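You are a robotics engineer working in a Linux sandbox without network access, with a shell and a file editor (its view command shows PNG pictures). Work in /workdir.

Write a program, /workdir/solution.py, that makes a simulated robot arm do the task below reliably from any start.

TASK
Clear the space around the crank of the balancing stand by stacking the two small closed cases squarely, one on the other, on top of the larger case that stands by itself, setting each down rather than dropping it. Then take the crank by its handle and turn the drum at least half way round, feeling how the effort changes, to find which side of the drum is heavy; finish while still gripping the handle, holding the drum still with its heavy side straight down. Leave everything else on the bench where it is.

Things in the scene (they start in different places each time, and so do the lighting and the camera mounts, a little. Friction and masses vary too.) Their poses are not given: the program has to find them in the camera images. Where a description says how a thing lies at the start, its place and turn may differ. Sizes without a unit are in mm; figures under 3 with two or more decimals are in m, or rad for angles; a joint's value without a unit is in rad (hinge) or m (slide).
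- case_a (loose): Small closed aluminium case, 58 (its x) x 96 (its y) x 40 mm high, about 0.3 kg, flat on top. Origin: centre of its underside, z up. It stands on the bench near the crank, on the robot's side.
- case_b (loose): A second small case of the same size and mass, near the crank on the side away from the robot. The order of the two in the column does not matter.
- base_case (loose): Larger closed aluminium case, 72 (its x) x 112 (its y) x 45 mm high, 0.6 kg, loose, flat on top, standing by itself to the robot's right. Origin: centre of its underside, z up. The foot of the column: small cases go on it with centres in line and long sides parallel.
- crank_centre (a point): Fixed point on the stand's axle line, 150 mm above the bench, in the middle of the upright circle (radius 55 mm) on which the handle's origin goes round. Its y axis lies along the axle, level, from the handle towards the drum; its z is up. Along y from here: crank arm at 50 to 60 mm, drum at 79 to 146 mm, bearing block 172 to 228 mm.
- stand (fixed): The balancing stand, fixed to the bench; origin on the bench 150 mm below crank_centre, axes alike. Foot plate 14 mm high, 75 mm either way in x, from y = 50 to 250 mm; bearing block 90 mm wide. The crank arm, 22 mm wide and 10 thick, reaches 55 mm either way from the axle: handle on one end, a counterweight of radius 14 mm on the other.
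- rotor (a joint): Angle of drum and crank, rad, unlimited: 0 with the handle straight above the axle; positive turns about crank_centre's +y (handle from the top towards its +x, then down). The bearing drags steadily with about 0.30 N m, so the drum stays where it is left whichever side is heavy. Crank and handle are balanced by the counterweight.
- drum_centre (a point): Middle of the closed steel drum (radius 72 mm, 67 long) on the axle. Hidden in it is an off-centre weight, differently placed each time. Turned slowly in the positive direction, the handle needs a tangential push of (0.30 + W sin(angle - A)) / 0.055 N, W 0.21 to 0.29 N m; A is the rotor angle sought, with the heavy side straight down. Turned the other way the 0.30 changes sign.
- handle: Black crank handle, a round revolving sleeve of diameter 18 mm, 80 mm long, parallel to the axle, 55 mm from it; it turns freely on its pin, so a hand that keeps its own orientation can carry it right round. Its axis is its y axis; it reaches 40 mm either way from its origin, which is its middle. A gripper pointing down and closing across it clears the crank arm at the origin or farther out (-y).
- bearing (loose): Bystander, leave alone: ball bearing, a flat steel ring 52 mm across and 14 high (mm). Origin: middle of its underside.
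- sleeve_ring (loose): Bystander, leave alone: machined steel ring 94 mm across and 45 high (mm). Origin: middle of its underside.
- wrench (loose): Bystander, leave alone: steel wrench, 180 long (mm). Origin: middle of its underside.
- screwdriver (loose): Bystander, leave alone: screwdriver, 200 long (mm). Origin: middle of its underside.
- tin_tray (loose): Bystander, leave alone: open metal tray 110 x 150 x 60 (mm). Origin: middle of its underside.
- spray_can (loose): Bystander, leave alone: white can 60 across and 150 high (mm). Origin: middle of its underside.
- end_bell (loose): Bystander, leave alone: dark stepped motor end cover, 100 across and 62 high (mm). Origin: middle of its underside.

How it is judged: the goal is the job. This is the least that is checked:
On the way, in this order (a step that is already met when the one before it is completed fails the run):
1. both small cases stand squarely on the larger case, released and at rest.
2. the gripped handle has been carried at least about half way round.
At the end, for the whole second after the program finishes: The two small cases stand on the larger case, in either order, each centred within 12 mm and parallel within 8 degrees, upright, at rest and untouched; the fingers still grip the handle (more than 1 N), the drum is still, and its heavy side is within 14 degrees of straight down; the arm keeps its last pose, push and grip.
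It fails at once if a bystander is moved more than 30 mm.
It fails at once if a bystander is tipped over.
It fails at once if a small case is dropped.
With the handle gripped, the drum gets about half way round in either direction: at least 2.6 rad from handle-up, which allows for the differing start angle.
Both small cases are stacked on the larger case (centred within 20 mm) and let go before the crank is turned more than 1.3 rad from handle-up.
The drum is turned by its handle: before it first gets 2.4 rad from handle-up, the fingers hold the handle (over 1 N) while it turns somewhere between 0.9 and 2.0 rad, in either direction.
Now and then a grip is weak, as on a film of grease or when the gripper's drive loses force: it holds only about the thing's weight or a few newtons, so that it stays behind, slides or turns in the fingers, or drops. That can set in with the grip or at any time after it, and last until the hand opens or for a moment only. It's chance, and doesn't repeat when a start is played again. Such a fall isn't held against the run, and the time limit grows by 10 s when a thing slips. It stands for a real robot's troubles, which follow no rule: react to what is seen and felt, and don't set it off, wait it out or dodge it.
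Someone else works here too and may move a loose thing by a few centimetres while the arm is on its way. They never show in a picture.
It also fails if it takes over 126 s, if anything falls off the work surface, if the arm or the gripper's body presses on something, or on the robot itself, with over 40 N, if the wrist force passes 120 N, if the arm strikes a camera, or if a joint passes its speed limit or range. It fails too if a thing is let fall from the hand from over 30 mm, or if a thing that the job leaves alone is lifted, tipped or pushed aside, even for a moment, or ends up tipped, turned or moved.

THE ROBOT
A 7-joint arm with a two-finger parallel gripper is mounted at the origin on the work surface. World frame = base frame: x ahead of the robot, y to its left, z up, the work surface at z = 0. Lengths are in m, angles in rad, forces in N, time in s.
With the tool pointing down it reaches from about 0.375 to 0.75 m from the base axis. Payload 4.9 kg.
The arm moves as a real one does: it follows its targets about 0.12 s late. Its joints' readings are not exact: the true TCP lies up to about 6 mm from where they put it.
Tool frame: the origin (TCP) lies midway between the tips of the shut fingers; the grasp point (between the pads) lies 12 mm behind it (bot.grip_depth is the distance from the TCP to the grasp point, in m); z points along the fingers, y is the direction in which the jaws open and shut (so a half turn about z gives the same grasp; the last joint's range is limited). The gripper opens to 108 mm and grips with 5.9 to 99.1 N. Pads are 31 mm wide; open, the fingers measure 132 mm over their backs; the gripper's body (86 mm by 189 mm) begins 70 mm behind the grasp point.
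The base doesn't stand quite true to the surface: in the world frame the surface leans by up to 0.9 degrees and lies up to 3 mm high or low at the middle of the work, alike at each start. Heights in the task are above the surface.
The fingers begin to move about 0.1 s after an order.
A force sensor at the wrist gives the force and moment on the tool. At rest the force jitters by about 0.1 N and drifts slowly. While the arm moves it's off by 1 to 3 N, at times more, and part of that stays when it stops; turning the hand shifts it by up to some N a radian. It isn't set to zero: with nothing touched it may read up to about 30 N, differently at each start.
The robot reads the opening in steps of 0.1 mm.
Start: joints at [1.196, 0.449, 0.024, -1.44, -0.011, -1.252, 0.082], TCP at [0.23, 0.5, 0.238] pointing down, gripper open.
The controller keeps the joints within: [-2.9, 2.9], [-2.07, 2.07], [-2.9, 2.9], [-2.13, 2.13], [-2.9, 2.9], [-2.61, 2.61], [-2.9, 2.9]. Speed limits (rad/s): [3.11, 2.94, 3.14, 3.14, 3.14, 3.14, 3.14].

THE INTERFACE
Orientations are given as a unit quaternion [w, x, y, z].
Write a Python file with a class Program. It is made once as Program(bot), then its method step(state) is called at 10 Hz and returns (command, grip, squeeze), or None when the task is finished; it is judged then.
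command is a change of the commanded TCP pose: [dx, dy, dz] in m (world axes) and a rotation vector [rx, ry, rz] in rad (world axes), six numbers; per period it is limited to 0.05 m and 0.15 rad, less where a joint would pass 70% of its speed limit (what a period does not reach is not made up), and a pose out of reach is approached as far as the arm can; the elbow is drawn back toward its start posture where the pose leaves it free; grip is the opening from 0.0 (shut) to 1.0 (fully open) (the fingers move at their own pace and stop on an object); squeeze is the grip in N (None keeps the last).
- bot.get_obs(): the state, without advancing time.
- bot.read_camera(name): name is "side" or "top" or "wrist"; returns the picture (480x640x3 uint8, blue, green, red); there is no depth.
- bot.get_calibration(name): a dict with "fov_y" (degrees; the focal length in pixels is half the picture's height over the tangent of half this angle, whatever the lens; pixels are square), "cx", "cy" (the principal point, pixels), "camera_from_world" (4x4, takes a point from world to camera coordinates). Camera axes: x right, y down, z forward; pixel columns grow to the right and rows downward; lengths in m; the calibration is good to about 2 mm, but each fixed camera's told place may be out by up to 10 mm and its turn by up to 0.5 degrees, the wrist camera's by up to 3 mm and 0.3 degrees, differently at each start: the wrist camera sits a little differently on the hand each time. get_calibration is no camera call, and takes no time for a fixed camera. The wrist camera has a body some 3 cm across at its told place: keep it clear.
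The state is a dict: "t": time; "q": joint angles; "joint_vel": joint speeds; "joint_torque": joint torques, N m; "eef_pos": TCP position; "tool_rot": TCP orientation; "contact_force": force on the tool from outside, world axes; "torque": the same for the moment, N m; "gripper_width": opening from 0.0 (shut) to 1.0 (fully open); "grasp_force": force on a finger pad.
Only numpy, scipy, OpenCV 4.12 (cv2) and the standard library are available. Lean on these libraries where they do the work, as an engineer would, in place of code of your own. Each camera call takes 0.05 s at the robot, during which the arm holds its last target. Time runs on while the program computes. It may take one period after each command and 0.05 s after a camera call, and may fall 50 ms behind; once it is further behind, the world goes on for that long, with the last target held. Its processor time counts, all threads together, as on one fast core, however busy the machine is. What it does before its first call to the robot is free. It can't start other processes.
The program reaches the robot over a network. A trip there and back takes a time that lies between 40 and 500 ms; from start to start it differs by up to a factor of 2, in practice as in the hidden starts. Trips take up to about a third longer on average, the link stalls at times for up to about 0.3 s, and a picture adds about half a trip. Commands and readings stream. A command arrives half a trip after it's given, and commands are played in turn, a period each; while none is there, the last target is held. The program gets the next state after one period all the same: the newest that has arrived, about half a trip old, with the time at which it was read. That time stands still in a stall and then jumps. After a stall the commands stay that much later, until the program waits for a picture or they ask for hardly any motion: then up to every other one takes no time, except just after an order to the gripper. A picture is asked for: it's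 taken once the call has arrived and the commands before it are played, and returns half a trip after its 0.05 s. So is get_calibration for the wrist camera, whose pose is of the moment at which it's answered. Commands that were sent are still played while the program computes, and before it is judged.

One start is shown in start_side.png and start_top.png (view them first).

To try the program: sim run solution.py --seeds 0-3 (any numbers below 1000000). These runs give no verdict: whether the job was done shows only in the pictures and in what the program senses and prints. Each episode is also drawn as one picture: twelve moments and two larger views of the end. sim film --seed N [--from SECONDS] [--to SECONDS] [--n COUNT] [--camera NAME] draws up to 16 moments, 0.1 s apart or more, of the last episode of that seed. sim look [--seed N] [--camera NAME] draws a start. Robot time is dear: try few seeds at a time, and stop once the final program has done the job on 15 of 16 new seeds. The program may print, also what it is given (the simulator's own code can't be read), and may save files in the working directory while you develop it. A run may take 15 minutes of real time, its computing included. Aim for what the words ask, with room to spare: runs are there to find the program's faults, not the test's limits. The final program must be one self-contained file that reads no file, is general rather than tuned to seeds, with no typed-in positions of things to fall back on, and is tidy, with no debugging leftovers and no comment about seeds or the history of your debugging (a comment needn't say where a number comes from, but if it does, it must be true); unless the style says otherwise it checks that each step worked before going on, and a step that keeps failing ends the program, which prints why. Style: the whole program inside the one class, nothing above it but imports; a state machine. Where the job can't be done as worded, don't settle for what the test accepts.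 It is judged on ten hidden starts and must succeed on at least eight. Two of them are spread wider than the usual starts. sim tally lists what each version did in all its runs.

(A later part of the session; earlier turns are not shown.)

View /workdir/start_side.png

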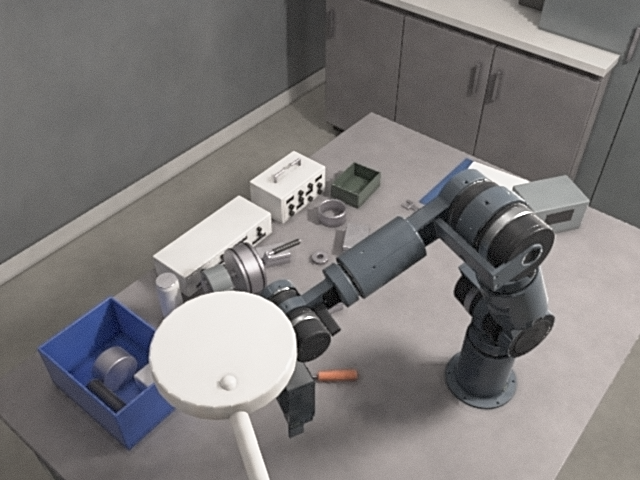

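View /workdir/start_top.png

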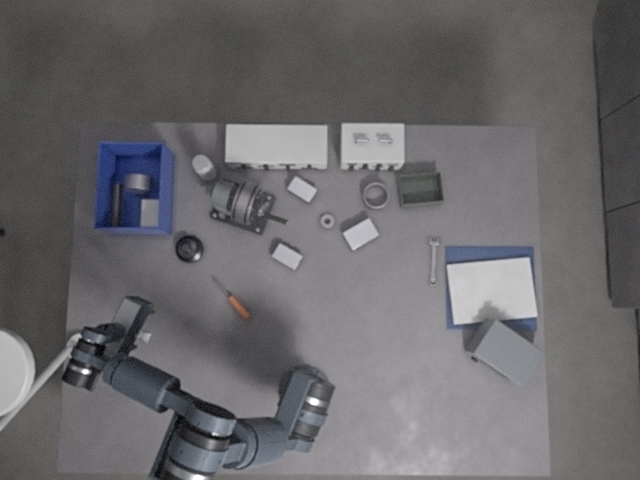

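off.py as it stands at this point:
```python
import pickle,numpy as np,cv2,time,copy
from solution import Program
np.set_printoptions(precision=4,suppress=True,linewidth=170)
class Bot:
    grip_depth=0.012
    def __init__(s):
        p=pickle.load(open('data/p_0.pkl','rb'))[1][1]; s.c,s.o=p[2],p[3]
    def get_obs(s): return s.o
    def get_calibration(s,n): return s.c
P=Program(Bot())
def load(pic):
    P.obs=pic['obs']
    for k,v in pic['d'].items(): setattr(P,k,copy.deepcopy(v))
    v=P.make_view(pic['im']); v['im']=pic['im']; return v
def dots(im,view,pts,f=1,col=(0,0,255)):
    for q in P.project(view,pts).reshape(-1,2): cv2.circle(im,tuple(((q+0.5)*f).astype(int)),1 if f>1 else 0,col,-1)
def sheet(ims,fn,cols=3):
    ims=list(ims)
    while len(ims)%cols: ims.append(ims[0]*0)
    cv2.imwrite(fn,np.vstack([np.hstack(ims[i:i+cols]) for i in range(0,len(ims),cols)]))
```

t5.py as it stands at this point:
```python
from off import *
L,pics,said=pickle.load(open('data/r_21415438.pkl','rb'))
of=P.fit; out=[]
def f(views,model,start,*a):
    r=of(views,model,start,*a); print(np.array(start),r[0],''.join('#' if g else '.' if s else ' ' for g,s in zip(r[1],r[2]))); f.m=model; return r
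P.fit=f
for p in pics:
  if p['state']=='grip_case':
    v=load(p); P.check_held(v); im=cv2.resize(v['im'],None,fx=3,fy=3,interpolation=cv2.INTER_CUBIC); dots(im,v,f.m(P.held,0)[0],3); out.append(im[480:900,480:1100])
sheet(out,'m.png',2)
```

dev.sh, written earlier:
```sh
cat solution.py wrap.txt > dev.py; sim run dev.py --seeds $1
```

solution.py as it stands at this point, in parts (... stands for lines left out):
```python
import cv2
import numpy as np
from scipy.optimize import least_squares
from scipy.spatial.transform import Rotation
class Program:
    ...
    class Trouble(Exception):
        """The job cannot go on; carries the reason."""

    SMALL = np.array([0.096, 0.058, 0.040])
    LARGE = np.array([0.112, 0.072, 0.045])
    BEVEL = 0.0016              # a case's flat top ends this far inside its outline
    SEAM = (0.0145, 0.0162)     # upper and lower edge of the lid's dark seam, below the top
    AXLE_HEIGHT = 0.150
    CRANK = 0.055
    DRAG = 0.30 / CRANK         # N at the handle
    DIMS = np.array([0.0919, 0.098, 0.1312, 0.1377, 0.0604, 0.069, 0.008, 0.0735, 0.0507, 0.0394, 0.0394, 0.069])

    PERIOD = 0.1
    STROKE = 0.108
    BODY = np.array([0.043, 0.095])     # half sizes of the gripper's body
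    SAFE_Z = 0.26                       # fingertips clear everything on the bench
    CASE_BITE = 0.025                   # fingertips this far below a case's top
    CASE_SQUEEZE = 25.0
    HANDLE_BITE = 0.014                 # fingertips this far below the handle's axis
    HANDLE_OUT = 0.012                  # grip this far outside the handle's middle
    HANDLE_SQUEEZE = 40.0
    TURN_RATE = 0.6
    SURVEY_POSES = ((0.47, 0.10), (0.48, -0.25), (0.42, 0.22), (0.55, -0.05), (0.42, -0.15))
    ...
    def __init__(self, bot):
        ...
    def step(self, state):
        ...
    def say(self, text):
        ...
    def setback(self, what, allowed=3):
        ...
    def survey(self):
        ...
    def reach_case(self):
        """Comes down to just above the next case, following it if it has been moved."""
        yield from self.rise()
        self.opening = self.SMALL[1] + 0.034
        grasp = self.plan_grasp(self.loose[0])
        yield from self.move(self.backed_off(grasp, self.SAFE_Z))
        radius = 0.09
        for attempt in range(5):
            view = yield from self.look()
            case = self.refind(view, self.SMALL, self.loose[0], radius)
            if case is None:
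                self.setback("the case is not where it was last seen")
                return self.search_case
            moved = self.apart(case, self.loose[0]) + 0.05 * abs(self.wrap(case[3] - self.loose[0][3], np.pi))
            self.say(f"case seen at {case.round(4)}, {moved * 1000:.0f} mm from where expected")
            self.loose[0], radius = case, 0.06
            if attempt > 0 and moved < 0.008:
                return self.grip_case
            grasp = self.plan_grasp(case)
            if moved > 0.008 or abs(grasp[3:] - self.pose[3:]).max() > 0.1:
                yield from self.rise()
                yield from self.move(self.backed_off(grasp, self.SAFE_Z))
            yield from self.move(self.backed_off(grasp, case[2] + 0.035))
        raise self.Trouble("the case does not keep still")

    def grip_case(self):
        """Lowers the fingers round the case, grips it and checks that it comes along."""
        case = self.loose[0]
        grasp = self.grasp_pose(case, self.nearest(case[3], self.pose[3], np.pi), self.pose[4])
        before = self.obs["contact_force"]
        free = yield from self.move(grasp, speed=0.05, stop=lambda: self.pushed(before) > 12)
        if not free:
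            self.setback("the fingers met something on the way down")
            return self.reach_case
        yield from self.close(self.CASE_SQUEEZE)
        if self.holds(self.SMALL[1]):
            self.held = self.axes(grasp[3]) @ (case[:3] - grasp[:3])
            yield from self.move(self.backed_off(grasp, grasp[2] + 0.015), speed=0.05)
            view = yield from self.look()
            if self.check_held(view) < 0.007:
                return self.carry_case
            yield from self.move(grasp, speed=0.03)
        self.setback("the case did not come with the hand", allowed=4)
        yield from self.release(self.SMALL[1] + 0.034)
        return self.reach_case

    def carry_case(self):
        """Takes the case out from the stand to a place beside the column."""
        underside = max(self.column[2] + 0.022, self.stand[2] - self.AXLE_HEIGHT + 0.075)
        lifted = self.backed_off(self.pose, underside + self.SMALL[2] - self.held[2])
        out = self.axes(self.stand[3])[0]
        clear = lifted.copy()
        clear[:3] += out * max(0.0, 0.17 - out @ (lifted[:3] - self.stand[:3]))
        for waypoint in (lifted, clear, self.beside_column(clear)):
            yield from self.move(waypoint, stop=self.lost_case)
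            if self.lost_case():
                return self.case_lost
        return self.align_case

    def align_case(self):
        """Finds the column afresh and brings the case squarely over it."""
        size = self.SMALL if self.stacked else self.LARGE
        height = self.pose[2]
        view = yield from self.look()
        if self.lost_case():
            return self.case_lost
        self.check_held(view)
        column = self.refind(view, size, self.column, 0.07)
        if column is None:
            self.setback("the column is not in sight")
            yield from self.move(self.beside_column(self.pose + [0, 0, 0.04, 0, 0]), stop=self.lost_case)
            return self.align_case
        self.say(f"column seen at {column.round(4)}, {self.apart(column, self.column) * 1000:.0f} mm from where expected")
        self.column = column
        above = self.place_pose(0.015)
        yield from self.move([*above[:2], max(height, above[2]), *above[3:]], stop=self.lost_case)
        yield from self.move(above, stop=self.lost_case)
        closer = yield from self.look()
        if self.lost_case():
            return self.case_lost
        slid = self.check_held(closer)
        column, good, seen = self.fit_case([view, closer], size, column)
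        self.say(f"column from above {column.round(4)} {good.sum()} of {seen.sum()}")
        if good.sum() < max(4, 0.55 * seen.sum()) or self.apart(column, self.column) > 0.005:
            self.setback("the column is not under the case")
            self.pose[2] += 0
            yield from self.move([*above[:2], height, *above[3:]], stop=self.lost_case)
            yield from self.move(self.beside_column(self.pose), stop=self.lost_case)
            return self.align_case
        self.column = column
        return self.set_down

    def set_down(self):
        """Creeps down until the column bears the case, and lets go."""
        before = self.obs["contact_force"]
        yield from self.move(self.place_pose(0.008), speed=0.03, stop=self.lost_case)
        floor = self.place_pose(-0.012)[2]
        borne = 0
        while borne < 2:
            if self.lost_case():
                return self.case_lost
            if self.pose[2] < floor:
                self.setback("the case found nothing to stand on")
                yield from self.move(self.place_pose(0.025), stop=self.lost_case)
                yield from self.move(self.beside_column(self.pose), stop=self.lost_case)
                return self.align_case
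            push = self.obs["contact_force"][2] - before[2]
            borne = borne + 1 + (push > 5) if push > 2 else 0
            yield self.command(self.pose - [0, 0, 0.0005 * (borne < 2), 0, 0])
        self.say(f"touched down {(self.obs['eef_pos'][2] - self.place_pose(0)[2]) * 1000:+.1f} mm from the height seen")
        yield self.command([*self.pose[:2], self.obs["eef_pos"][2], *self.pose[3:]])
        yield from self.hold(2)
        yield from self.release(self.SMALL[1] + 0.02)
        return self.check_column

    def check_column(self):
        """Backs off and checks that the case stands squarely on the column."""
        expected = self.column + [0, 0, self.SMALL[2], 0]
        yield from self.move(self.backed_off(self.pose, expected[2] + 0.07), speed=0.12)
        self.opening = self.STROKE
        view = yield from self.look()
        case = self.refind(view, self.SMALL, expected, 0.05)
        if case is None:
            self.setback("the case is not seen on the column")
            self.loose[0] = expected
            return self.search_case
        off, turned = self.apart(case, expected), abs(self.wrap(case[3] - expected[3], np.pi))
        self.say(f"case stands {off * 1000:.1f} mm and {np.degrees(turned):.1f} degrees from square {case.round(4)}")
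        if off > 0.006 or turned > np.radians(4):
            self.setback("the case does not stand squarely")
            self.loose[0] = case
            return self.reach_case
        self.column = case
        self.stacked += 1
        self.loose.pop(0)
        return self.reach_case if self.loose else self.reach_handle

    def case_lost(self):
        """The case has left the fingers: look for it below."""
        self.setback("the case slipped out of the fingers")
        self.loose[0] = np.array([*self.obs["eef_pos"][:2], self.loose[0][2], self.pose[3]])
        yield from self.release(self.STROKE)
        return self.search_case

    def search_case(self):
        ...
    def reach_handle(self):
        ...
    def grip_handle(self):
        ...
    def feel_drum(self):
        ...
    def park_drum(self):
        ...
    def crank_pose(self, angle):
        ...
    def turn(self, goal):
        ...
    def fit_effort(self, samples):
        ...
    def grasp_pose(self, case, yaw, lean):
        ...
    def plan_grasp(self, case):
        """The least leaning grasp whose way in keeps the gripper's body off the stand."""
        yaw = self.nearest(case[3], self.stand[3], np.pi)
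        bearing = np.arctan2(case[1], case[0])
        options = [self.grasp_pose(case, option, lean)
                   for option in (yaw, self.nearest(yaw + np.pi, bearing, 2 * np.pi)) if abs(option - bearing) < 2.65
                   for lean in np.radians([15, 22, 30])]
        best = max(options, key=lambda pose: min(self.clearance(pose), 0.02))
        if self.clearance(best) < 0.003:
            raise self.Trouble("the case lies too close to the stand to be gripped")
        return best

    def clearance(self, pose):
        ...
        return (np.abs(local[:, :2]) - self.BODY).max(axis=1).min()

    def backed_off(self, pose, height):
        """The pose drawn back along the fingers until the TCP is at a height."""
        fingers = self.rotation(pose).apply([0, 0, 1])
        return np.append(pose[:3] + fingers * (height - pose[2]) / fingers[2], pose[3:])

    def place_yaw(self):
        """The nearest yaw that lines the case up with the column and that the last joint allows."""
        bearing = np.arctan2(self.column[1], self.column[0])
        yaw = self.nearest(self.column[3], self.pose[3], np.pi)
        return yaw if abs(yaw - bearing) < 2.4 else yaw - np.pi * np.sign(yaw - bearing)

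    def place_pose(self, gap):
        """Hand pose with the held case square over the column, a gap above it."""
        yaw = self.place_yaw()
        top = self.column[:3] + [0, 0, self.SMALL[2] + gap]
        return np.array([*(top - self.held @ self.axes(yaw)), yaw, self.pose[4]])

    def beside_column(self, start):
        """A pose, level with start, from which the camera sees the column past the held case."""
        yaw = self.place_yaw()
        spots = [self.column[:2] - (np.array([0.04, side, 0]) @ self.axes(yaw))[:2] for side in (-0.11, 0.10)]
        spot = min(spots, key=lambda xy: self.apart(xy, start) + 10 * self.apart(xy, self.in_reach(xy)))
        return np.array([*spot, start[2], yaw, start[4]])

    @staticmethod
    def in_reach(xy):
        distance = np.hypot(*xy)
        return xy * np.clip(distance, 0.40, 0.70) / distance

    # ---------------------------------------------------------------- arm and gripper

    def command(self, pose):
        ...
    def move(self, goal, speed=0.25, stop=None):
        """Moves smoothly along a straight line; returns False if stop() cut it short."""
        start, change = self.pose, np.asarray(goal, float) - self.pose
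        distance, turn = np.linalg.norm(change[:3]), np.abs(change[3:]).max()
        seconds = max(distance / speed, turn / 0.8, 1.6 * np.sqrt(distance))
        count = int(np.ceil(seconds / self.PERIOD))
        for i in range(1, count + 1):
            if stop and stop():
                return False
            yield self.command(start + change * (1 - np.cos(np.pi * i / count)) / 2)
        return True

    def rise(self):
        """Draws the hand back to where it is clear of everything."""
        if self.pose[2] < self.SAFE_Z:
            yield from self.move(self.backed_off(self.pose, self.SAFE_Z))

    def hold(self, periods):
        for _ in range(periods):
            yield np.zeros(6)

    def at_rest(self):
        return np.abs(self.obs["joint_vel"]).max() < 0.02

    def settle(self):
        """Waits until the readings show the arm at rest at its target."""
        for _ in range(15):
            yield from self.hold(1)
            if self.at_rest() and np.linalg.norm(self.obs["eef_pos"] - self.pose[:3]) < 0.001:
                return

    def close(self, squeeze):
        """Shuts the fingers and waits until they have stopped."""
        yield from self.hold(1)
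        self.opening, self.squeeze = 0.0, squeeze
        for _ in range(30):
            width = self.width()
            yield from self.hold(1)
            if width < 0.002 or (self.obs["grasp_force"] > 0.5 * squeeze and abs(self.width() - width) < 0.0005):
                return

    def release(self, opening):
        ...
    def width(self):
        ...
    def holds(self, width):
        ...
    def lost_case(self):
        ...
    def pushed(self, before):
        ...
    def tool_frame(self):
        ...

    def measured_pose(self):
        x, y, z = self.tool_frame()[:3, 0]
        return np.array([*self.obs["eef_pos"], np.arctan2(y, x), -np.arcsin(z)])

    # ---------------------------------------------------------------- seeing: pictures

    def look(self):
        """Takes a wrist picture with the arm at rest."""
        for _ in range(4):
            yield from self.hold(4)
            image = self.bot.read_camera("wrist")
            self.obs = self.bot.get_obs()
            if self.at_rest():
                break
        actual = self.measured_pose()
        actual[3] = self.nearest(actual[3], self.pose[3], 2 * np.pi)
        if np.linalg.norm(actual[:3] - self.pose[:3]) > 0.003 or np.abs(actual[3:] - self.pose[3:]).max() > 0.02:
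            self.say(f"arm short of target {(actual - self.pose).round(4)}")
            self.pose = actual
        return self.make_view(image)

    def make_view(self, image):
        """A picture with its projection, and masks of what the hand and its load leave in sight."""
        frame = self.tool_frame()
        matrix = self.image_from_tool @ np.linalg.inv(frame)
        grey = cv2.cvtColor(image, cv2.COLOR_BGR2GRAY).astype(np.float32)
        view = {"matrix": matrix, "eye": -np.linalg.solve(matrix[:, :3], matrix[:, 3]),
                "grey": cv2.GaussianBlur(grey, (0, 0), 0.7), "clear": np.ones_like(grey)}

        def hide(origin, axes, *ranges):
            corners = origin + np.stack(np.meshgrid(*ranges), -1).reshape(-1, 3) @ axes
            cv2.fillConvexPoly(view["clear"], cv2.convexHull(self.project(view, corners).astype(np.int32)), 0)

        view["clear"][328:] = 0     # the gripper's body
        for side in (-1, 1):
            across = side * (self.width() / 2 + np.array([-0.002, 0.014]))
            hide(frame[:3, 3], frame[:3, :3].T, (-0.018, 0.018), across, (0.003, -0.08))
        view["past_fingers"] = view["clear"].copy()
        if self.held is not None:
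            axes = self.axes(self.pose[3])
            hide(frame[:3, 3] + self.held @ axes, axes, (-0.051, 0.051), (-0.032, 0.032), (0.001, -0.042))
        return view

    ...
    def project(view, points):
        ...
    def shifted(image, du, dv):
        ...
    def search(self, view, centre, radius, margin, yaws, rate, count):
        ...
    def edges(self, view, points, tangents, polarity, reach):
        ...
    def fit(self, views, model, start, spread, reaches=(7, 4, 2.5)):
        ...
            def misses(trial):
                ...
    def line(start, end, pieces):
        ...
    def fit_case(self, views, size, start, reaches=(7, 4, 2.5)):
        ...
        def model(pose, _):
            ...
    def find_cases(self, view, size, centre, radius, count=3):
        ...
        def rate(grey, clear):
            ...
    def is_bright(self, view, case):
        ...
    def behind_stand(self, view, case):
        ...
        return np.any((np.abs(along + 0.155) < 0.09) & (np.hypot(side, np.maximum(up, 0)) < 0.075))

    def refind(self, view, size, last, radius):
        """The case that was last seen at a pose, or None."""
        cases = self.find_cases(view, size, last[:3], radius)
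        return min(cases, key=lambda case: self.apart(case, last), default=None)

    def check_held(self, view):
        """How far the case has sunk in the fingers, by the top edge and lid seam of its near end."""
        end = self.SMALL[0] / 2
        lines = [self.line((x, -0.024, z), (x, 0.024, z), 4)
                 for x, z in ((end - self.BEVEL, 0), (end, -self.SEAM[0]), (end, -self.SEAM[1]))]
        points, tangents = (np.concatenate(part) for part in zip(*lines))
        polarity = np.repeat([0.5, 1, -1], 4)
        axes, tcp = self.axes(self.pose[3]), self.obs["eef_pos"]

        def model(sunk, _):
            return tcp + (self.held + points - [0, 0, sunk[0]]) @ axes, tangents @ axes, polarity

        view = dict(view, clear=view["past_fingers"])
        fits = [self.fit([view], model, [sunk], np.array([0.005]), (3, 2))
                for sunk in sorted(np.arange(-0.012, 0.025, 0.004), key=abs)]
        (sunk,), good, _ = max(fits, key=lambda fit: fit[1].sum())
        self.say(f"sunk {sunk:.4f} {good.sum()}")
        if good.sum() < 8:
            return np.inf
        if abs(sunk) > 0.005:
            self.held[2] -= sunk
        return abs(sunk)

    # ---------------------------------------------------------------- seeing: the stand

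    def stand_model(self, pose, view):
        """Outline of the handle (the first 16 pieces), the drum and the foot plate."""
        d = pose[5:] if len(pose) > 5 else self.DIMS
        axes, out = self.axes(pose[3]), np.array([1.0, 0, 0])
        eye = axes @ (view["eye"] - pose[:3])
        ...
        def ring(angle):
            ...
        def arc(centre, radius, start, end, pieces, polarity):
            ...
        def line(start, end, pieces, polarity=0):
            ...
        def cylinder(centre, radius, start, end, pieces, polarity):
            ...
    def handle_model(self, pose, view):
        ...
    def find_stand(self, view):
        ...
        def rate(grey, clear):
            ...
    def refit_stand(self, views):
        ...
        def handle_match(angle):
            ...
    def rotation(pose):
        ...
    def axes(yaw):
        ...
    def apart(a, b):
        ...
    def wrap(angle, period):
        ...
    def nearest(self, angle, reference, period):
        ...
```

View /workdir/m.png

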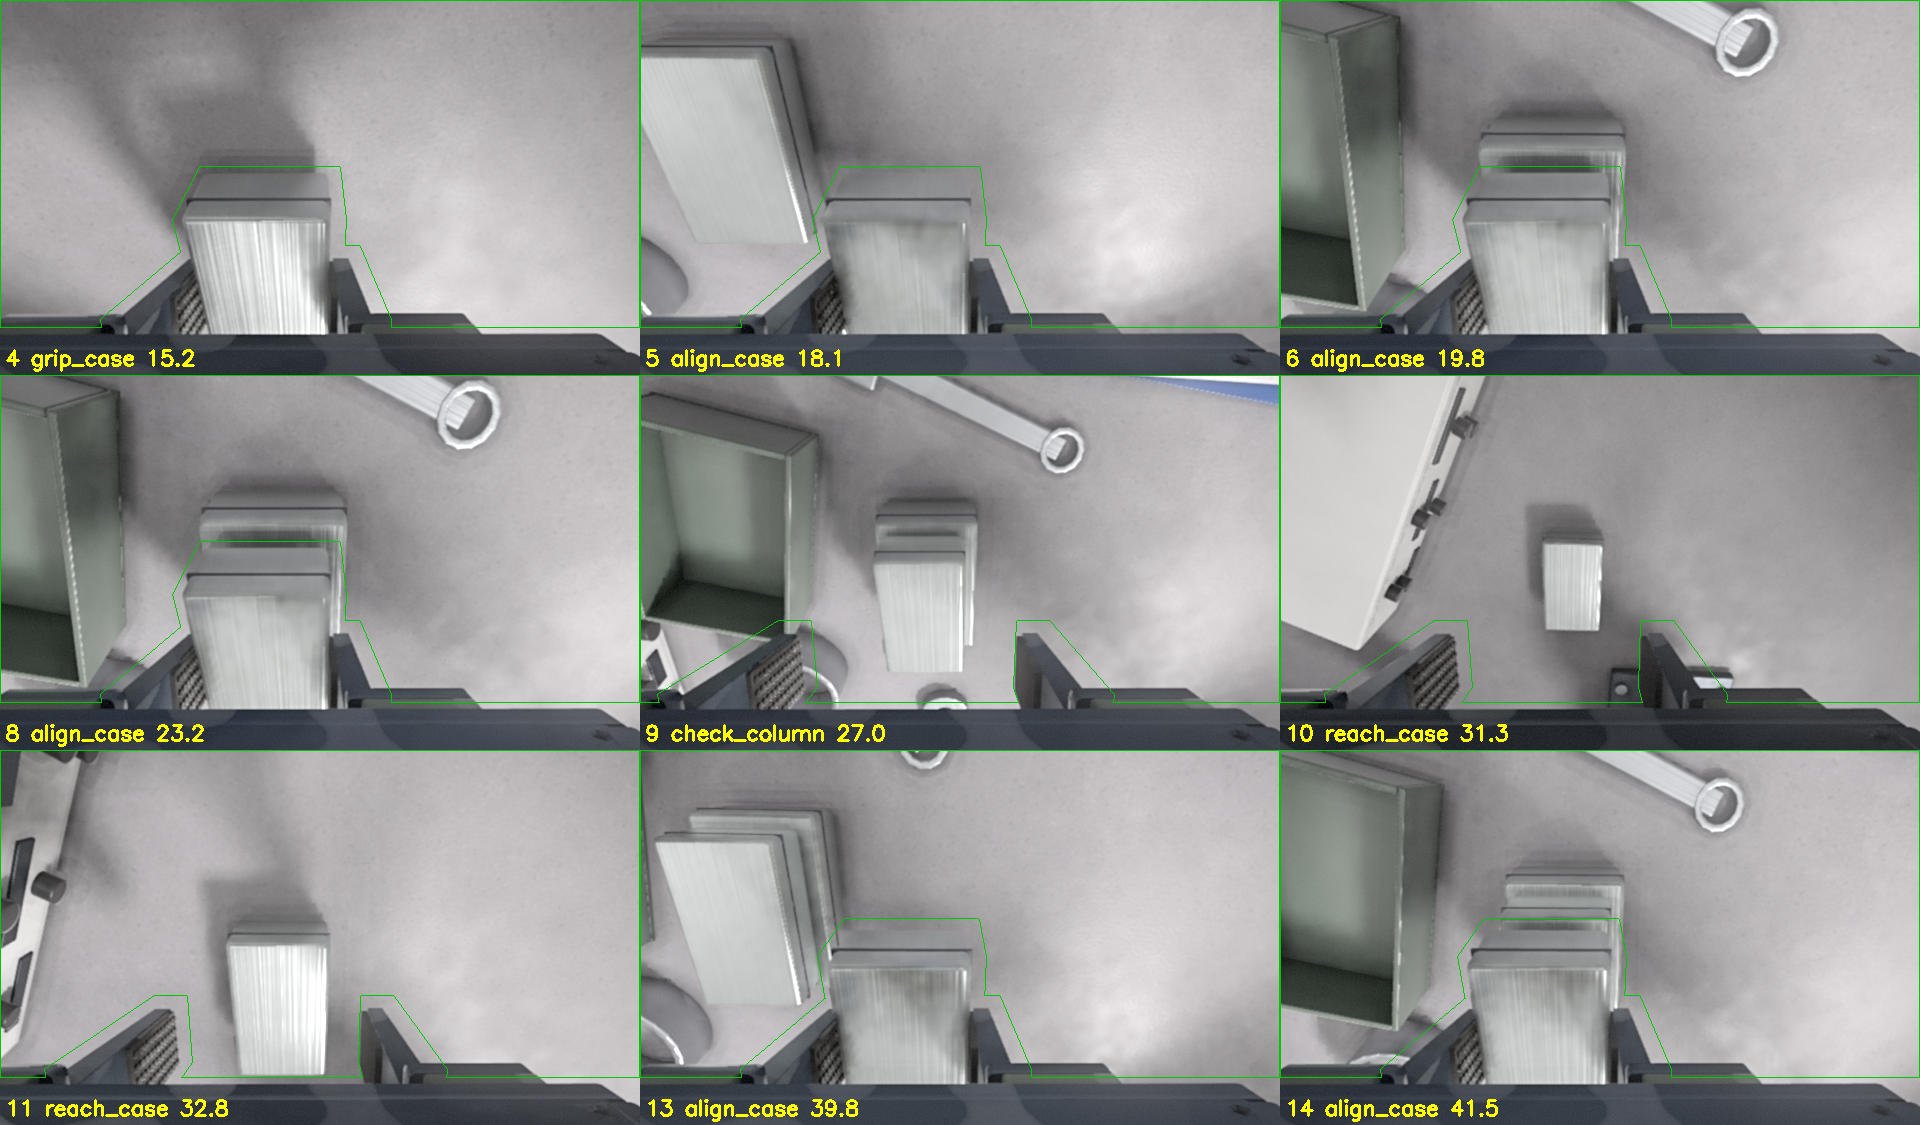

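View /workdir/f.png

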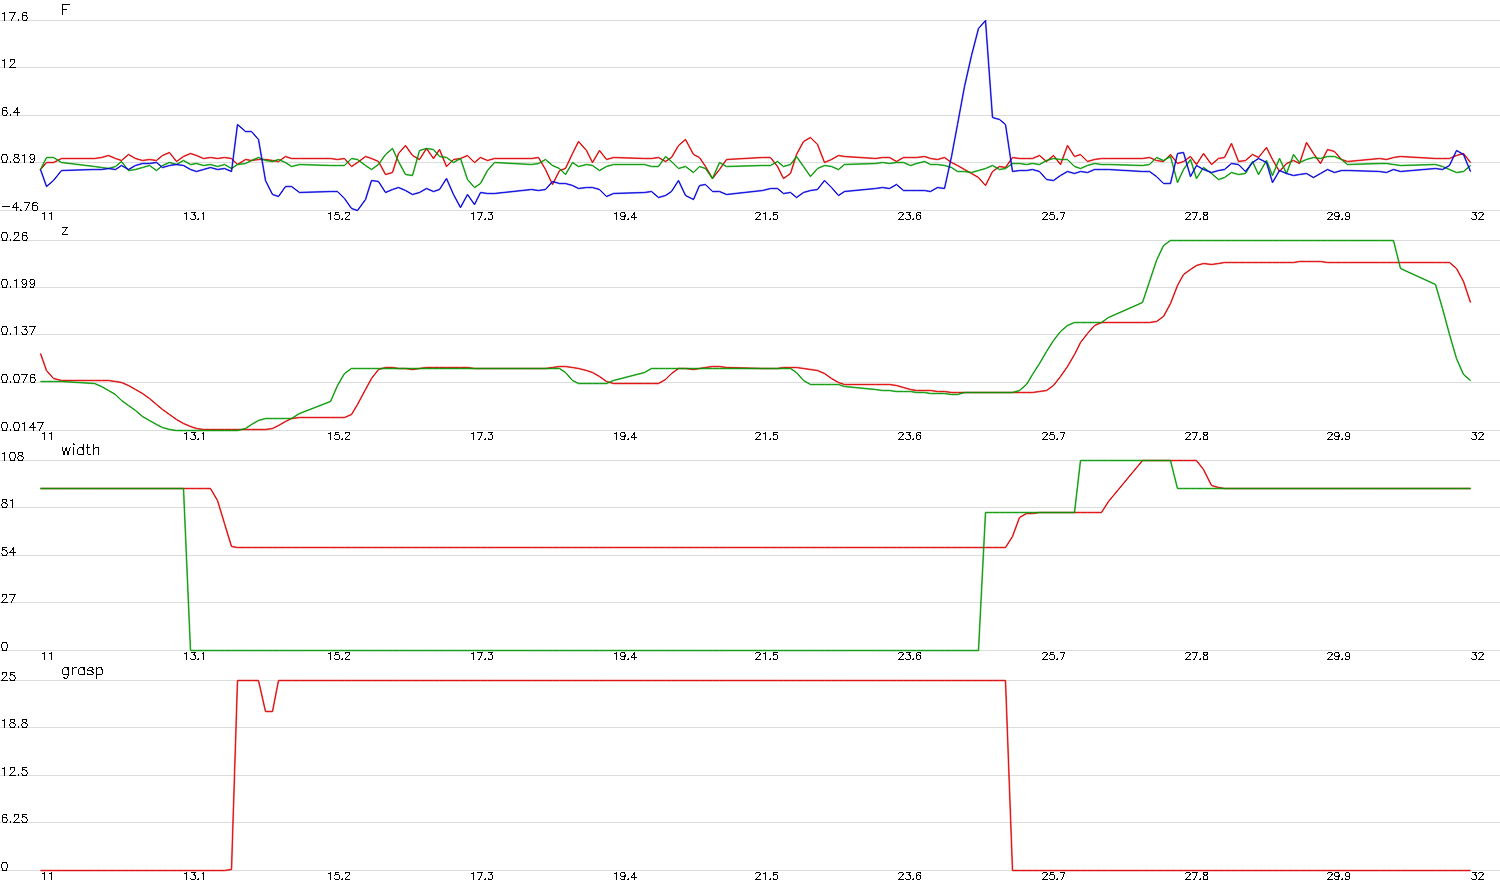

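```bash
cd /workdir; cat > kin.py <<'E'
import pickle,numpy as np
from scipy.spatial.transform import Rotation as R
from scipy.optimize import least_squares
np.set_printoptions(precision=4,suppress=True,linewidth=170)
L=pickle.load(open('data/r_21424223.pkl','rb'))[0]+pickle.load(open('data/p_1.pkl','rb'))[0]
q=np.array([l['q'] for l in L]);p=np.array([l['eef_pos'] for l in L])
def fk(x,q):
    r=R.from_euler('ZY',q[:,:2]); p=np.array([0,0,x[0]])+r.apply([0,0,x[1]])
    r=r*R.from_euler('ZY',q[:,2:4]*[1,-1]); p=p+r.apply([0,0,x[2]])
    r=r*R.from_euler('ZY',q[:,4:6]*[1,-1]); return p+r.apply([0,0,x[3]])
s=least_squares(lambda x:(fk(x,q)-p).ravel(),[.3,.4,.4,.3]);print(s.x,s.fun.std())
for l in L[:450:12]: print('%.1f'%l['t'],l['state'],l['eef_pos'],l['q'])
E
python3 kin.py
```

```text
[0.1591 0.4717 0.3497 0.2436] 0.018982549698505984
0.1 survey [0.2296 0.4995 0.238 ] [ 1.1962  0.4499  0.0243 -1.4406 -0.011  -1.2523  0.0816]
1.3 survey [0.3462 0.3065 0.3464] [ 0.9465  0.2521 -0.1772 -1.4365  0.0441 -1.4552  0.18  ]
2.9 survey [0.4699 0.1002 0.4606] [ 0.4285  0.3161 -0.2138 -1.0415  0.0674 -1.7895  0.2397]
5.4 survey [0.4719 0.0545 0.4605] [ 0.2957  0.2864 -0.1457 -1.0743  0.0413 -1.7825  0.1591]
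7.3 reach_case [ 0.48   -0.2497  0.4607] [-0.362   0.4427 -0.0896 -0.8429  0.0404 -1.8562 -0.4315]
8.5 reach_case [ 0.4535 -0.0642  0.2976] [-0.1064  0.4451 -0.1654 -1.323   0.2616 -1.6256  0.6454]
10.4 reach_case [ 0.4475 -0.0215  0.2595] [-0.1478  0.4159 -0.0825 -1.4746  0.3359 -1.4963  0.8539]
12.0 grip_case [0.4213 0.0447 0.0784] [-0.0813  0.5566 -0.0011 -1.8209  0.3974 -0.9976  0.7969]
13.2 grip_case [0.4108 0.0667 0.0193] [-0.0735  0.6379  0.046  -1.8984  0.4316 -0.8306  0.7812]
14.4 grip_case [0.4099 0.0675 0.0164] [-0.0795  0.6403  0.0571 -1.9047  0.4267 -0.8201  0.7866]
16.0 carry_case [0.4243 0.0395 0.0924] [-0.1214  0.5268  0.0394 -1.816   0.3687 -1.0208  0.8294]
17.2 carry_case [ 0.45   -0.2212  0.0951] [-0.5745  0.7089  0.0191 -1.4634  0.2614 -1.2614  0.6459]
18.8 align_case [ 0.5207 -0.3262  0.0952] [-0.7119  0.9079  0.146  -1.0379  0.1572 -1.4709  0.762 ]
20.4 align_case [ 0.5529 -0.3307  0.0935] [-0.7165  0.9649  0.2272 -0.9175  0.0966 -1.5286  0.8248]
22.0 align_case [ 0.473 -0.318  0.096] [-0.7746  0.8118  0.1829 -1.2346  0.1337 -1.3807  0.7346]
23.6 set_down [ 0.5539 -0.3298  0.0725] [-0.7338  0.9794  0.2664 -0.9478  0.0658 -1.4863  0.8419]
24.8 set_down [ 0.5538 -0.3297  0.0635] [-0.7397  0.9872  0.2772 -0.9584  0.0569 -1.4699  0.844 ]
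26.0 check_column [ 0.555  -0.3372  0.0834] [-0.7491  0.9807  0.294  -0.9136  0.0441 -1.5237  0.8532]
27.6 reach_case [ 0.5604 -0.3752  0.1786] [-0.7701  1.0051  0.3761 -0.5864 -0.024  -1.8346  0.8862]
28.8 reach_case [ 0.5988 -0.2461  0.2313] [-0.7728  0.8164  0.766  -0.8888 -0.2331 -1.7558  1.1104]
30.0 reach_case [0.6681 0.1094 0.2312] [-0.1638  0.7787  0.6263 -0.9099 -0.1781 -1.6167  1.3729]
32.0 reach_case [0.6641 0.1259 0.1789] [-0.085   0.7993  0.4654 -0.9927 -0.0838 -1.477   1.3327]
33.6 grip_case [0.6498 0.1495 0.067 ] [-0.0167  0.8766  0.3495 -1.1555 -0.0176 -1.221   1.3026]
34.8 grip_case [0.6434 0.1614 0.0181] [ 0.0258  0.9302  0.297  -1.19    0.0129 -1.1278  1.2749]
36.4 carry_case [0.6454 0.158  0.0332] [ 0.0352  0.918   0.271  -1.1668  0.0368 -1.1609  1.2595]
37.5 carry_case [0.6886 0.0663 0.1211] [-0.0862  0.9221  0.3025 -0.8959 -0.0003 -1.4585  1.1805]
38.8 carry_case [ 0.51   -0.2205  0.124 ] [-0.5266  0.6819  0.1165 -1.377   0.1279 -1.2622  0.8334]
40.4 align_case [ 0.4723 -0.3188  0.1252] [-0.6966  0.7196  0.1154 -1.3025  0.1063 -1.3131  0.7594]
42.0 align_case [ 0.5551 -0.3313  0.1205] [-0.6696  0.872   0.2035 -1.007   0.0408 -1.4491  0.8712]
43.6 align_case [ 0.4756 -0.3175  0.1249] [-0.7122  0.717   0.149  -1.3062  0.0887 -1.3105  0.7851]
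45.1 align_case [ 0.5556 -0.3307  0.1203] [-0.6775  0.8692  0.2233 -1.0126  0.027  -1.4472  0.8803]
46.8 align_case [ 0.4743 -0.3165  0.1249] [-0.7179  0.7121  0.159  -1.3154  0.0824 -1.3066  0.7891]
Traceback (most recent call last):
  File "/workdir/kin.py", line 12, in <module>
    for l in L[:450:12]: print('%.1f'%l['t'],l['state'],l['eef_pos'],l['q'])
                                             ~^^^^^^^^^
KeyError: 'state'
```

```bash
cd /workdir; cat > kin.py <<'E'
import pickle,numpy as np
from scipy.spatial.transform import Rotation as R
np.set_printoptions(precision=4,suppress=True,linewidth=170)
L=pickle.load(open('data/r_21424223.pkl','rb'))[0]+pickle.load(open('data/p_1.pkl','rb'))[0]
q=np.array([l['q'] for l in L]);p=np.array([l['eef_pos'] for l in L]); Rt=R.from_quat([l['tool_rot'] for l in L],scalar_first=True)
import itertools
for s3,s5 in itertools.product((1,-1),repeat=2):
    r1=R.from_euler('ZY',q[:,:2]); r2=r1*R.from_euler('ZY',q[:,2:4]*[s3,-1]); r3=r2*R.from_euler('ZY',q[:,4:6]*[s5,-1])
    A=np.concatenate([np.broadcast_to(np.eye(3),(len(q),3,3)),r1.as_matrix(),r2.as_matrix(),Rt.as_matrix()],2).reshape(-1,12)
    x=np.linalg.lstsq(A,p.ravel())[0]; print(s3,s5,x,(A@x-p.ravel()).std(), np.abs(r3.apply([0,0,1])-Rt.apply([0,0,1])).max())
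E
python3 kin.py
```

```text
1 1 [-0.0039  0.0019  0.2882 -0.017   0.0704  0.4706  0.0016 -0.1093  0.3759  0.0043  0.0021  0.3669] 0.003145726465727087 5.551115123125783e-16
1 -1 [-0.0039  0.0019  0.2882 -0.017   0.0704  0.4706  0.0016 -0.1093  0.3759  0.0043  0.0021  0.3669] 0.003145726465727087 0.7308637418784143
-1 1 [ 0.0472 -0.0287  0.2573  0.0105  0.1242  0.6386 -0.1525 -0.0856  0.2058  0.0426  0.0584  0.6529] 0.05163736225690093 0.9118127415695476
-1 -1 [ 0.0472 -0.0287  0.2573  0.0105  0.1242  0.6386 -0.1525 -0.0856  0.2058  0.0426  0.0584  0.6529] 0.05163736225690093 0.6551090703533984
```

```bash
cd /workdir; cat > t6.py <<'E'
from off import *
L,pics,said=pickle.load(open('data/r_21424223.pkl','rb'))
out=[]
vs=[load(pics[10])]
P.held=None
for i,j in((1,3),(3,3)):
    p=pickle.load(open(f'data/p_{i}.pkl','rb'))[1][j]; P.obs=p[3]; v=P.make_view(p[1]); v['im']=p[1]; vs.append(v)
for v in vs:
    im=cv2.resize(v['im'],None,fx=2,fy=2,interpolation=cv2.INTER_CUBIC)
    for x,z,c in((0.78,0.008,(0,0,255)),(0.80,0.008,(0,255,0)),(0.80,0.09,(255,0,0)),(0.80,0.11,(255,0,255))):
        dots(im,v,np.linspace([x,-0.05,z],[x,0.3,z],60),2,c)
    out.append(im[:660,:640])
sheet(out,'m.png')
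E
python3 t6.py
```

View /workdir/m.png

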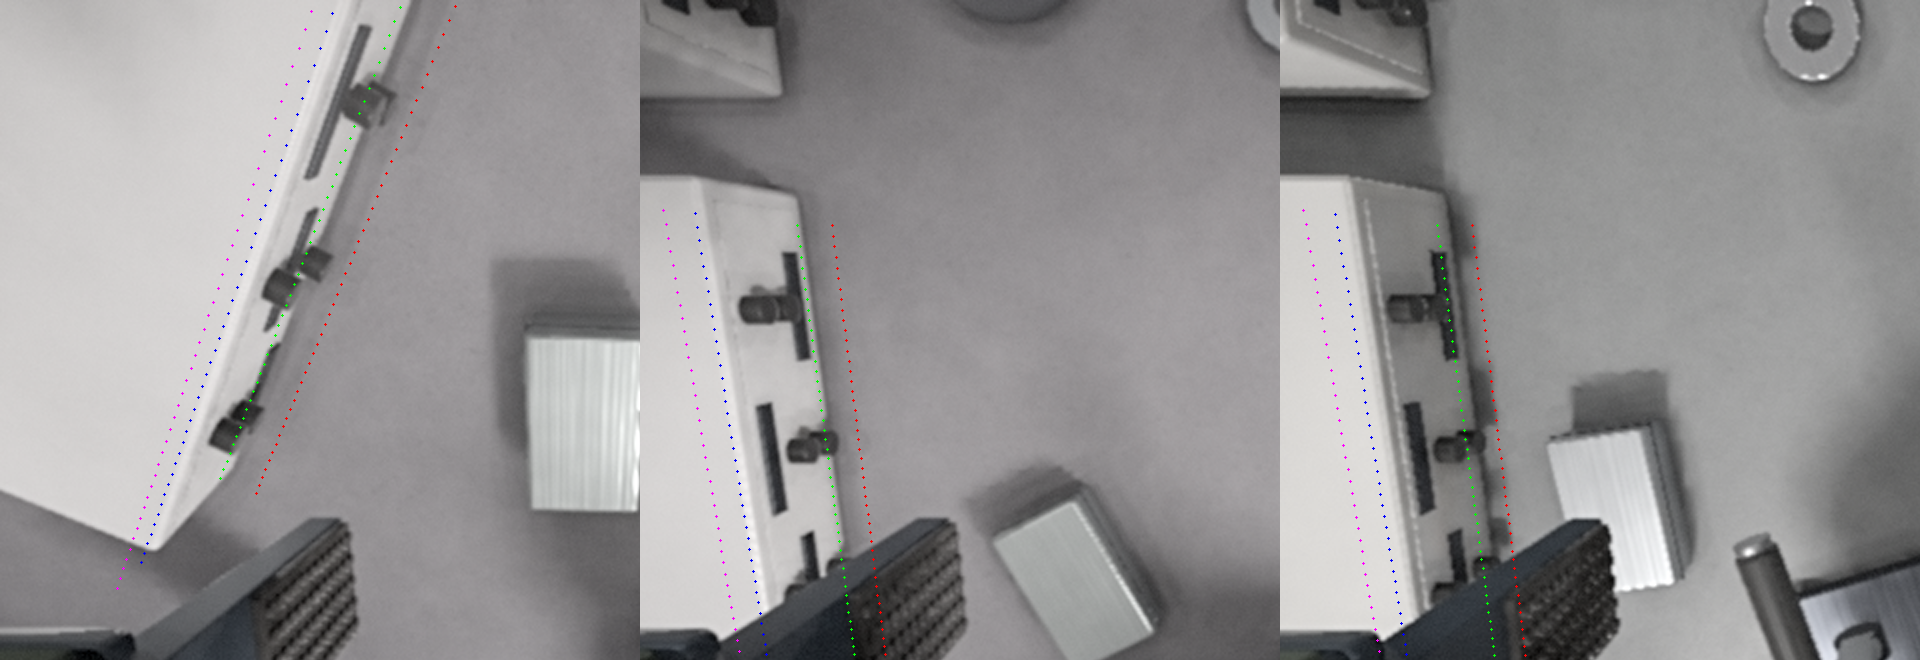

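```bash
cd /workdir; python3 - <<'E'
s=open('solution.py').read()
def between(a,b,new):
    global s
    i=s.index(a); j=s.index(b,i); s=s[:i]+new+s[j:]
def rep(a,b):
    global s
    assert a in s,a
    s=s.replace(a,b)
between("    def check_held(self","    # ---------------------------------------------------------------- seeing: the stand",'''    def find_seam(self, view, size, case, reach):
        """Finds the dark seam under the lid across the end of a case that faces the camera.

        Returns how far it lies from where the pose puts it, along and across the case, or None.
        """
        cell, axes = 0.00025, self.axes(self.nearest(case[3], self.pose[3], np.pi))
        along, across = np.arange(-reach - 0.002, reach + 0.002, cell), np.arange(-0.06, 0.06, 2 * cell)
        middle = case[:3] + np.array([size[0] / 2, 0, -self.SEAM * size[2]]) @ axes
        pixels = self.project(view, middle + along[:, None, None] * axes[0] + across[:, None] * axes[1])
        grey = cv2.remap(view["grey"], pixels.astype(np.float32), None, cv2.INTER_LINEAR)
        grey = np.log(cv2.blur(grey, (5, 1)) + 10)
        dark = np.minimum(grey[:-12], grey[12:]) - grey[6:-6]
        width = int(size[1] / (2 * cell)) | 1
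        strength = cv2.blur(np.clip(dark, -0.3, 0.3), (width, 1))
        row = np.argmax(strength.max(axis=1))
        line = dark[max(row - 2, 0):row + 3].max(axis=0)
        line = np.minimum(line / max(0.6 * strength[row].max(), 0.01), 1)
        cover = np.convolve(line, np.ones(width) / width, "same")
        self.say(f"seam {strength.max():.3f} {cover.max():.2f} {along[row + 6] * 1000:.1f} {across[cover > cover.max() - 0.02].mean() * 1000:.1f}")
        if strength.max() < 0.05 or cover.max() < 0.85:
            return None
        return np.array([along[row + 6], across[cover > cover.max() - 0.02].mean(), 0])

    def held_pose(self):
        return np.append(self.obs["eef_pos"] + self.held @ self.axes(self.pose[3]), self.pose[3])

    def check_held(self, view):
        """How far the case has sunk in the fingers since it was last seen there."""
        case = self.held_pose()
        shift = self.find_seam(view, self.SMALL, case, 0.009)
        if shift is None:
            return np.inf
        ahead, _, above = self.axes(case[3]) @ (view["eye"] - case[:3]) - self.SMALL * (0.5, 0, -self.SEAM)
        sunk = shift[0] * above / (ahead - shift[0])
        self.held[2] -= sunk
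        return abs(sunk)

''')
between("    SEAM =","    AXLE_HEIGHT","    SEAM = 0.38                 # the lid's seam lies this share of the height below the top\n")
rep('''        view["past_fingers"] = view["clear"].copy()\n''','')
open('solution.py','w').write(s)
E
cat > t5.py <<'E'
from off import *
L,pics,said=pickle.load(open('data/r_21424223.pkl','rb'))
for i,p in enumerate(pics):
    v=load(p)
    if P.held is not None:
        print(i,'held',P.check_held(v))
    if i in (6,8,14,16,18): print('col',P.find_seam(v,P.SMALL if P.stacked else P.LARGE,P.column,0.006))
    if i==9: print('chk',P.find_seam(v,P.LARGE,P.column,0.006),P.find_seam(v,P.SMALL,P.column+[0,0,.04,0],0.006))
E
python3 t5.py
```

```text
  15.2 s  seam 0.293 1.00 2.0 2.5
4 held 0.003403104418862682
  18.1 s  seam 0.295 1.00 2.0 2.8
5 held 0.0033971090406016355
  19.8 s  seam 0.294 1.00 2.0 2.8
6 held 0.003396843491283824
  19.8 s  seam 0.292 1.00 -0.7 1.0
col [-0.0007  0.001   0.    ]
  21.5 s  seam 0.295 1.00 2.0 2.8
7 held 0.0033959208023862063
  23.2 s  seam 0.294 1.00 2.0 2.5
8 held 0.0033993260481604165
  23.2 s  seam 0.297 1.00 -0.2 0.8
col [-0.0002  0.0008  0.    ]
  27.0 s  seam 0.145 1.00 -0.2 0.5
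  27.0 s  seam 0.173 1.00 -0.7 3.0
chk [-0.0002  0.0005  0.    ] [-0.0007  0.003   0.    ]
  36.1 s  seam 0.298 1.00 -1.2 2.3
12 held 0.002866431322542627
  39.8 s  seam 0.297 1.00 -1.2 2.5
13 held 0.002858223269325308
  41.5 s  seam 0.297 1.00 -1.2 2.5
14 held 0.0028640941154429132
  41.5 s  seam 0.193 1.00 -0.5 0.8
col [-0.0005  0.0008  0.    ]
  43.0 s  seam 0.297 1.00 -1.2 2.8
15 held 0.0028618287152341695
  44.6 s  seam 0.297 1.00 -1.2 2.5
16 held 0.002864596444400826
  44.6 s  seam 0.191 1.00 0.0 0.3
col [0.     0.0003 0.    ]
  46.2 s  seam 0.297 1.00 -1.2 2.8
17 held 0.00286103827792146
  47.8 s  seam 0.297 1.00 -1.2 2.5
18 held 0.0028648236334689356
  47.8 s  seam 0.189 1.00 0.0 0.0
col [0. 0. 0.]
```

```bash
cd /workdir; cat > ed.py <<'E'
s=open('solution.py').read()
def between(a,b,new):
    global s
    i=s.index(a); j=s.index(b,i); s=s[:i]+new+s[j:]
def rep(a,b):
    global s
    assert a in s,a
    s=s.replace(a,b)
def save(): open('solution.py','w').write(s)
E
python3 - <<'E'
from ed import *
between("        yield from self.close(self.CASE_SQUEEZE)","    def case_lost",'''        yield from self.close(self.CASE_SQUEEZE)
        self.held = self.axes(grasp[3]) @ (case[:3] - grasp[:3])
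        view = yield from self.look(pause=0)
        shift = self.find_seam(view, self.SMALL, self.held_pose(), 0.008)
        if shift is not None and self.holds(self.SMALL[1]):
            self.held += shift
            yield from self.move(self.backed_off(grasp, grasp[2] + 0.012), speed=0.03)
            view = yield from self.look()
            if self.measure_sinking(view) < 0.003 and self.holds(self.SMALL[1]):
                return self.carry_case
            yield from self.lower(grasp[2])
        self.setback("the grip on the case does not hold", allowed=4)
        yield from self.release(self.CASE_OPENING)
        return self.reach_case

    def carry_case(self):
        """Takes the case out from the stand to a place beside the column."""
        underside = max(self.column[2] + 0.025, self.stand[2] - self.AXLE_HEIGHT + 0.07)
        lifted = self.backed_off(self.pose, underside + self.SMALL[2] - self.held[2])
        beside = self.beside_column(lifted)
        for distance in np.arange(0, 0.2, 0.02):
            clear = lifted + distance * np.append(self.axes(self.stand[3])[0], [0, 0])
            if min(map(self.clearance, np.linspace(clear, beside, 30))) > 0.02:
                break
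        for waypoint in (lifted, clear, beside):
            yield from self.move(waypoint, stop=self.lost_case)
        return self.align_case

    def align_case(self):
        """Finds the column afresh and brings the case squarely over it."""
        size = self.SMALL if self.stacked else self.LARGE
        view = yield from self.look()
        if self.lost_case():
            return self.case_lost
        askew = self.measure_sinking(view) == np.inf
        column = self.refind(view, size, self.column, 0.07)
        if column is None:
            self.setback("the column is not in sight")
            yield from self.move(self.pose + [0, 0, 0.04, 0, 0], stop=self.lost_case)
            return self.align_case
        self.say(f"column seen {self.apart(column, self.column) * 1000:.0f} mm from where expected {column.round(4)}")
        self.column = column
        above = self.place_pose(0.03 if askew else 0.018)
        across = np.array([*above[:2], max(self.pose[2], above[2]), *above[3:]])
        for waypoint in (across, above):
            yield from self.move(waypoint, stop=self.lost_case)
        view = yield from self.look()
        if self.lost_case():
            return self.case_lost
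        self.measure_sinking(view)
        shift = self.find_seam(view, size, column, 0.005)
        if shift is None or abs(shift[1]) > 0.01:
            self.setback("the column is not under the case")
            for waypoint in (across, self.beside_column(across)):
                yield from self.move(waypoint, stop=self.lost_case)
            return self.align_case
        self.column[:3] += shift @ self.axes(self.pose[3])
        return self.set_down

    def set_down(self):
        """Lowers the case until the column bears it, and lets go."""
        yield from self.move([*self.place_pose(0)[:2], *self.pose[2:]])
        borne = yield from self.lower(self.place_pose(-0.01)[2])
        if self.lost_case():
            return self.case_lost
        if not borne:
            self.setback("the case found nothing to stand on")
            yield from self.move(self.place_pose(0.025), stop=self.lost_case)
            yield from self.move(self.beside_column(self.pose), stop=self.lost_case)
            return self.align_case
        self.say(f"touched down {(self.pose[2] - self.place_pose(0)[2]) * 1000:+.1f} mm from the height seen")
        yield from self.release(self.SMALL[1] + 0.02)
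        return self.check_column

    def check_column(self):
        """Backs off and checks that the case stands squarely on the column."""
        expected = self.column + [0, 0, self.SMALL[2], 0]
        yield from self.move([*self.pose[:2], expected[2] + 0.07, *self.pose[3:]], speed=0.1)
        view = yield from self.look()
        case = self.refind(view, self.SMALL, expected, 0.05)
        if case is None:
            self.setback("the case is not seen on the column")
            self.loose[0] = expected
            return self.search_case
        off, turned = self.apart(case, expected), abs(self.wrap(case[3] - expected[3], np.pi))
        self.say(f"case stands {off * 1000:.1f} mm and {np.degrees(turned):.1f} degrees from square {case.round(4)}")
        if off > 0.006 or turned > np.radians(3.5):
            self.setback("the case does not stand squarely")
            self.loose[0] = case
            return self.reach_case
        self.column = case
        self.stacked += 1
        self.loose.pop(0)
        return self.reach_case if self.loose else self.reach_handle

''')
rep("def check_held(","def measure_sinking(")
rep("self.opening = self.SMALL[1] + 0.034","self.opening = self.CASE_OPENING")
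rep("    CASE_BITE = 0.025 ","    CASE_OPENING = 0.092\n    CASE_BITE = 0.024 ")
rep("np.radians([15, 22, 30])","np.radians([10, 15, 20, 25, 30])")
rep("min(self.clearance(pose), 0.02))","min(self.clearance(pose), 0.015))")
rep("1.6 * np.sqrt(distance)","2.2 * np.sqrt(distance)")
rep("    def look(self):","    def look(self, pause=4):")
rep("            yield from self.hold(4)\n            image","            yield from self.hold(pause)\n            image")
rep("            if self.at_rest():\n                break","            if self.at_rest():\n                break\n            pause = 2")
between("    def place_yaw","    def place_pose",'''    def place_yaw(self):
        """The hand's yaw at the column: the nearest way round that the arm can reach."""
        bearing = np.arctan2(self.column[1], self.column[0])

        def cost(yaw):
            wrist = self.column[:3] + [0, 0, 0.045] - self.WRIST * self.rotation([0, 0, 0, yaw, self.pose[4]]).apply([0, 0, 1])
            stretch = np.linalg.norm(wrist - self.SHOULDER) - self.ARM_SPAN
            return abs(yaw - self.pose[3]) + 300 * max(stretch, 0) + 20 * max(abs(yaw - bearing) - 2.6, 0)

        return min(self.nearest(self.column[3], bearing, np.pi) + np.array([-np.pi, 0, np.pi]), key=cost)

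''')
rep("    BODY =","    SHOULDER = np.array([0, 0, 0.29])\n    ARM_SPAN = 0.79                     # shoulder to wrist, short of a straight elbow\n    WRIST = 0.37                        # wrist to TCP\n    BODY =")
between("    def rise(self","    def hold(",'''    def rise(self):
        """Lifts the hand clear of everything; beside the stand, by the way it came in."""
        if self.pose[2] >= self.SAFE_Z:
            return
        if self.apart(self.pose, self.stand) < 0.23:
            yield from self.move(self.backed_off(self.pose, self.SAFE_Z))
        else:
            yield from self.move([*self.pose[:2], max(self.pose[2], self.column[2] + 0.06), *self.pose[3:]])
            yield from self.move([*self.in_reach(self.pose[:2], 0.6), self.SAFE_Z, self.pose[3], 0], speed=0.15)

    def lower(self, floor):
        """Creeps down until something bears the held case; returns False if nothing did."""
        before, pressed = self.obs["contact_force"][2], 0
        while pressed < 2:
            if self.lost_case() or self.obs["eef_pos"][2] < floor + 0.001:
                return False
            yield self.command([*self.pose[:2], max(self.pose[2] - 0.0007, floor), *self.pose[3:]])
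            push = self.obs["contact_force"][2] - before
            pressed = pressed + 1 + (push > 4) if push > 1.8 else 0
        yield self.command([*self.pose[:2], self.obs["eef_pos"][2], *self.pose[3:]])
        yield from self.hold(2)
        return True

''')
rep("    def in_reach(xy):","    def in_reach(xy, farthest=0.68):")
rep("0.40, 0.70)","0.40, farthest)")
save()
E
sh dev.sh 1
```

```text
seed 1: ran (89.0 s, 1.72 s of it while the program computed)
  peaks (forces smoothed over 0.04 s; joint_speed as a share of its limit): {'wrist_N': 21.31, 'joint_speed': 0.44}
  printed:
       7.1 s  found stand [ 0.498  0.163  0.154 -1.111 -0.46 ], larger case [ 0.546 -0.336  0.045  1.731], small cases [0.409 0.063 0.045 1.995] [0.638 0.156 0.049 2.061]
       9.8 s  case seen at [0.4126 0.0616 0.0445 1.9921], 4 mm from where expected
      11.6 s  case seen at [0.4121 0.0642 0.0393 1.9971], 3 mm from where expected
      14.3 s  seam 0.282 1.00 -0.2 3.0
      15.6 s  seam 0.286 1.00 -0.2 0.0
      18.4 s  seam 0.295 1.00 2.3 -0.2
      18.4 s  column seen 8 mm from where expected [ 0.5544 -0.3347  0.0435  1.7332]
      20.4 s  seam 0.298 1.00 0.3 0.3
      20.4 s  seam 0.291 1.00 -0.5 0.8
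      23.8 s  touched down -0.2 mm from the height seen
      25.9 s  case stands 1.8 mm and 0.8 degrees from square [ 0.5546 -0.3358  0.0847  1.7467]
      29.4 s  case seen at [0.6447 0.1585 0.0434 2.0669], 7 mm from where expected
      31.3 s  case seen at [0.6473 0.1543 0.044  2.0698], 5 mm from where expected
      33.8 s  seam 0.291 1.00 -5.5 2.8
      35.0 s  seam 0.294 1.00 0.0 -0.2
      38.5 s  seam 0.293 1.00 0.0 0.3
      38.5 s  column seen 0 mm from where expected [ 0.5546 -0.3354  0.0826  1.7414]
      40.4 s  seam 0.294 0.99 0.0 -0.2
      40.4 s  seam 0.135 1.00 -0.5 0.8
      43.1 s  touched down +4.8 mm from the height seen
      45.3 s  case stands 1.1 mm and 0.6 degrees from square [ 0.5547 -0.3338  0.1222  1.7521]
      50.5 s  stand fit 14 22 24
      50.5 s  stand [ 0.502   0.1631  0.1538 -1.1133 -0.4554]
      68.1 s  heavy side down at 169.2 degrees: weight 4.52 N, drag 5.71 N, scatter 0.31 N
      80.2 s  heavy side down at 169.1 degrees: weight 4.48 N, drag -5.75 N, scatter 0.29 N
    saved data/r_21444014.pkl
seed 1 drawn, picture: /workdir/pics/film_9_1.png
1 run
```

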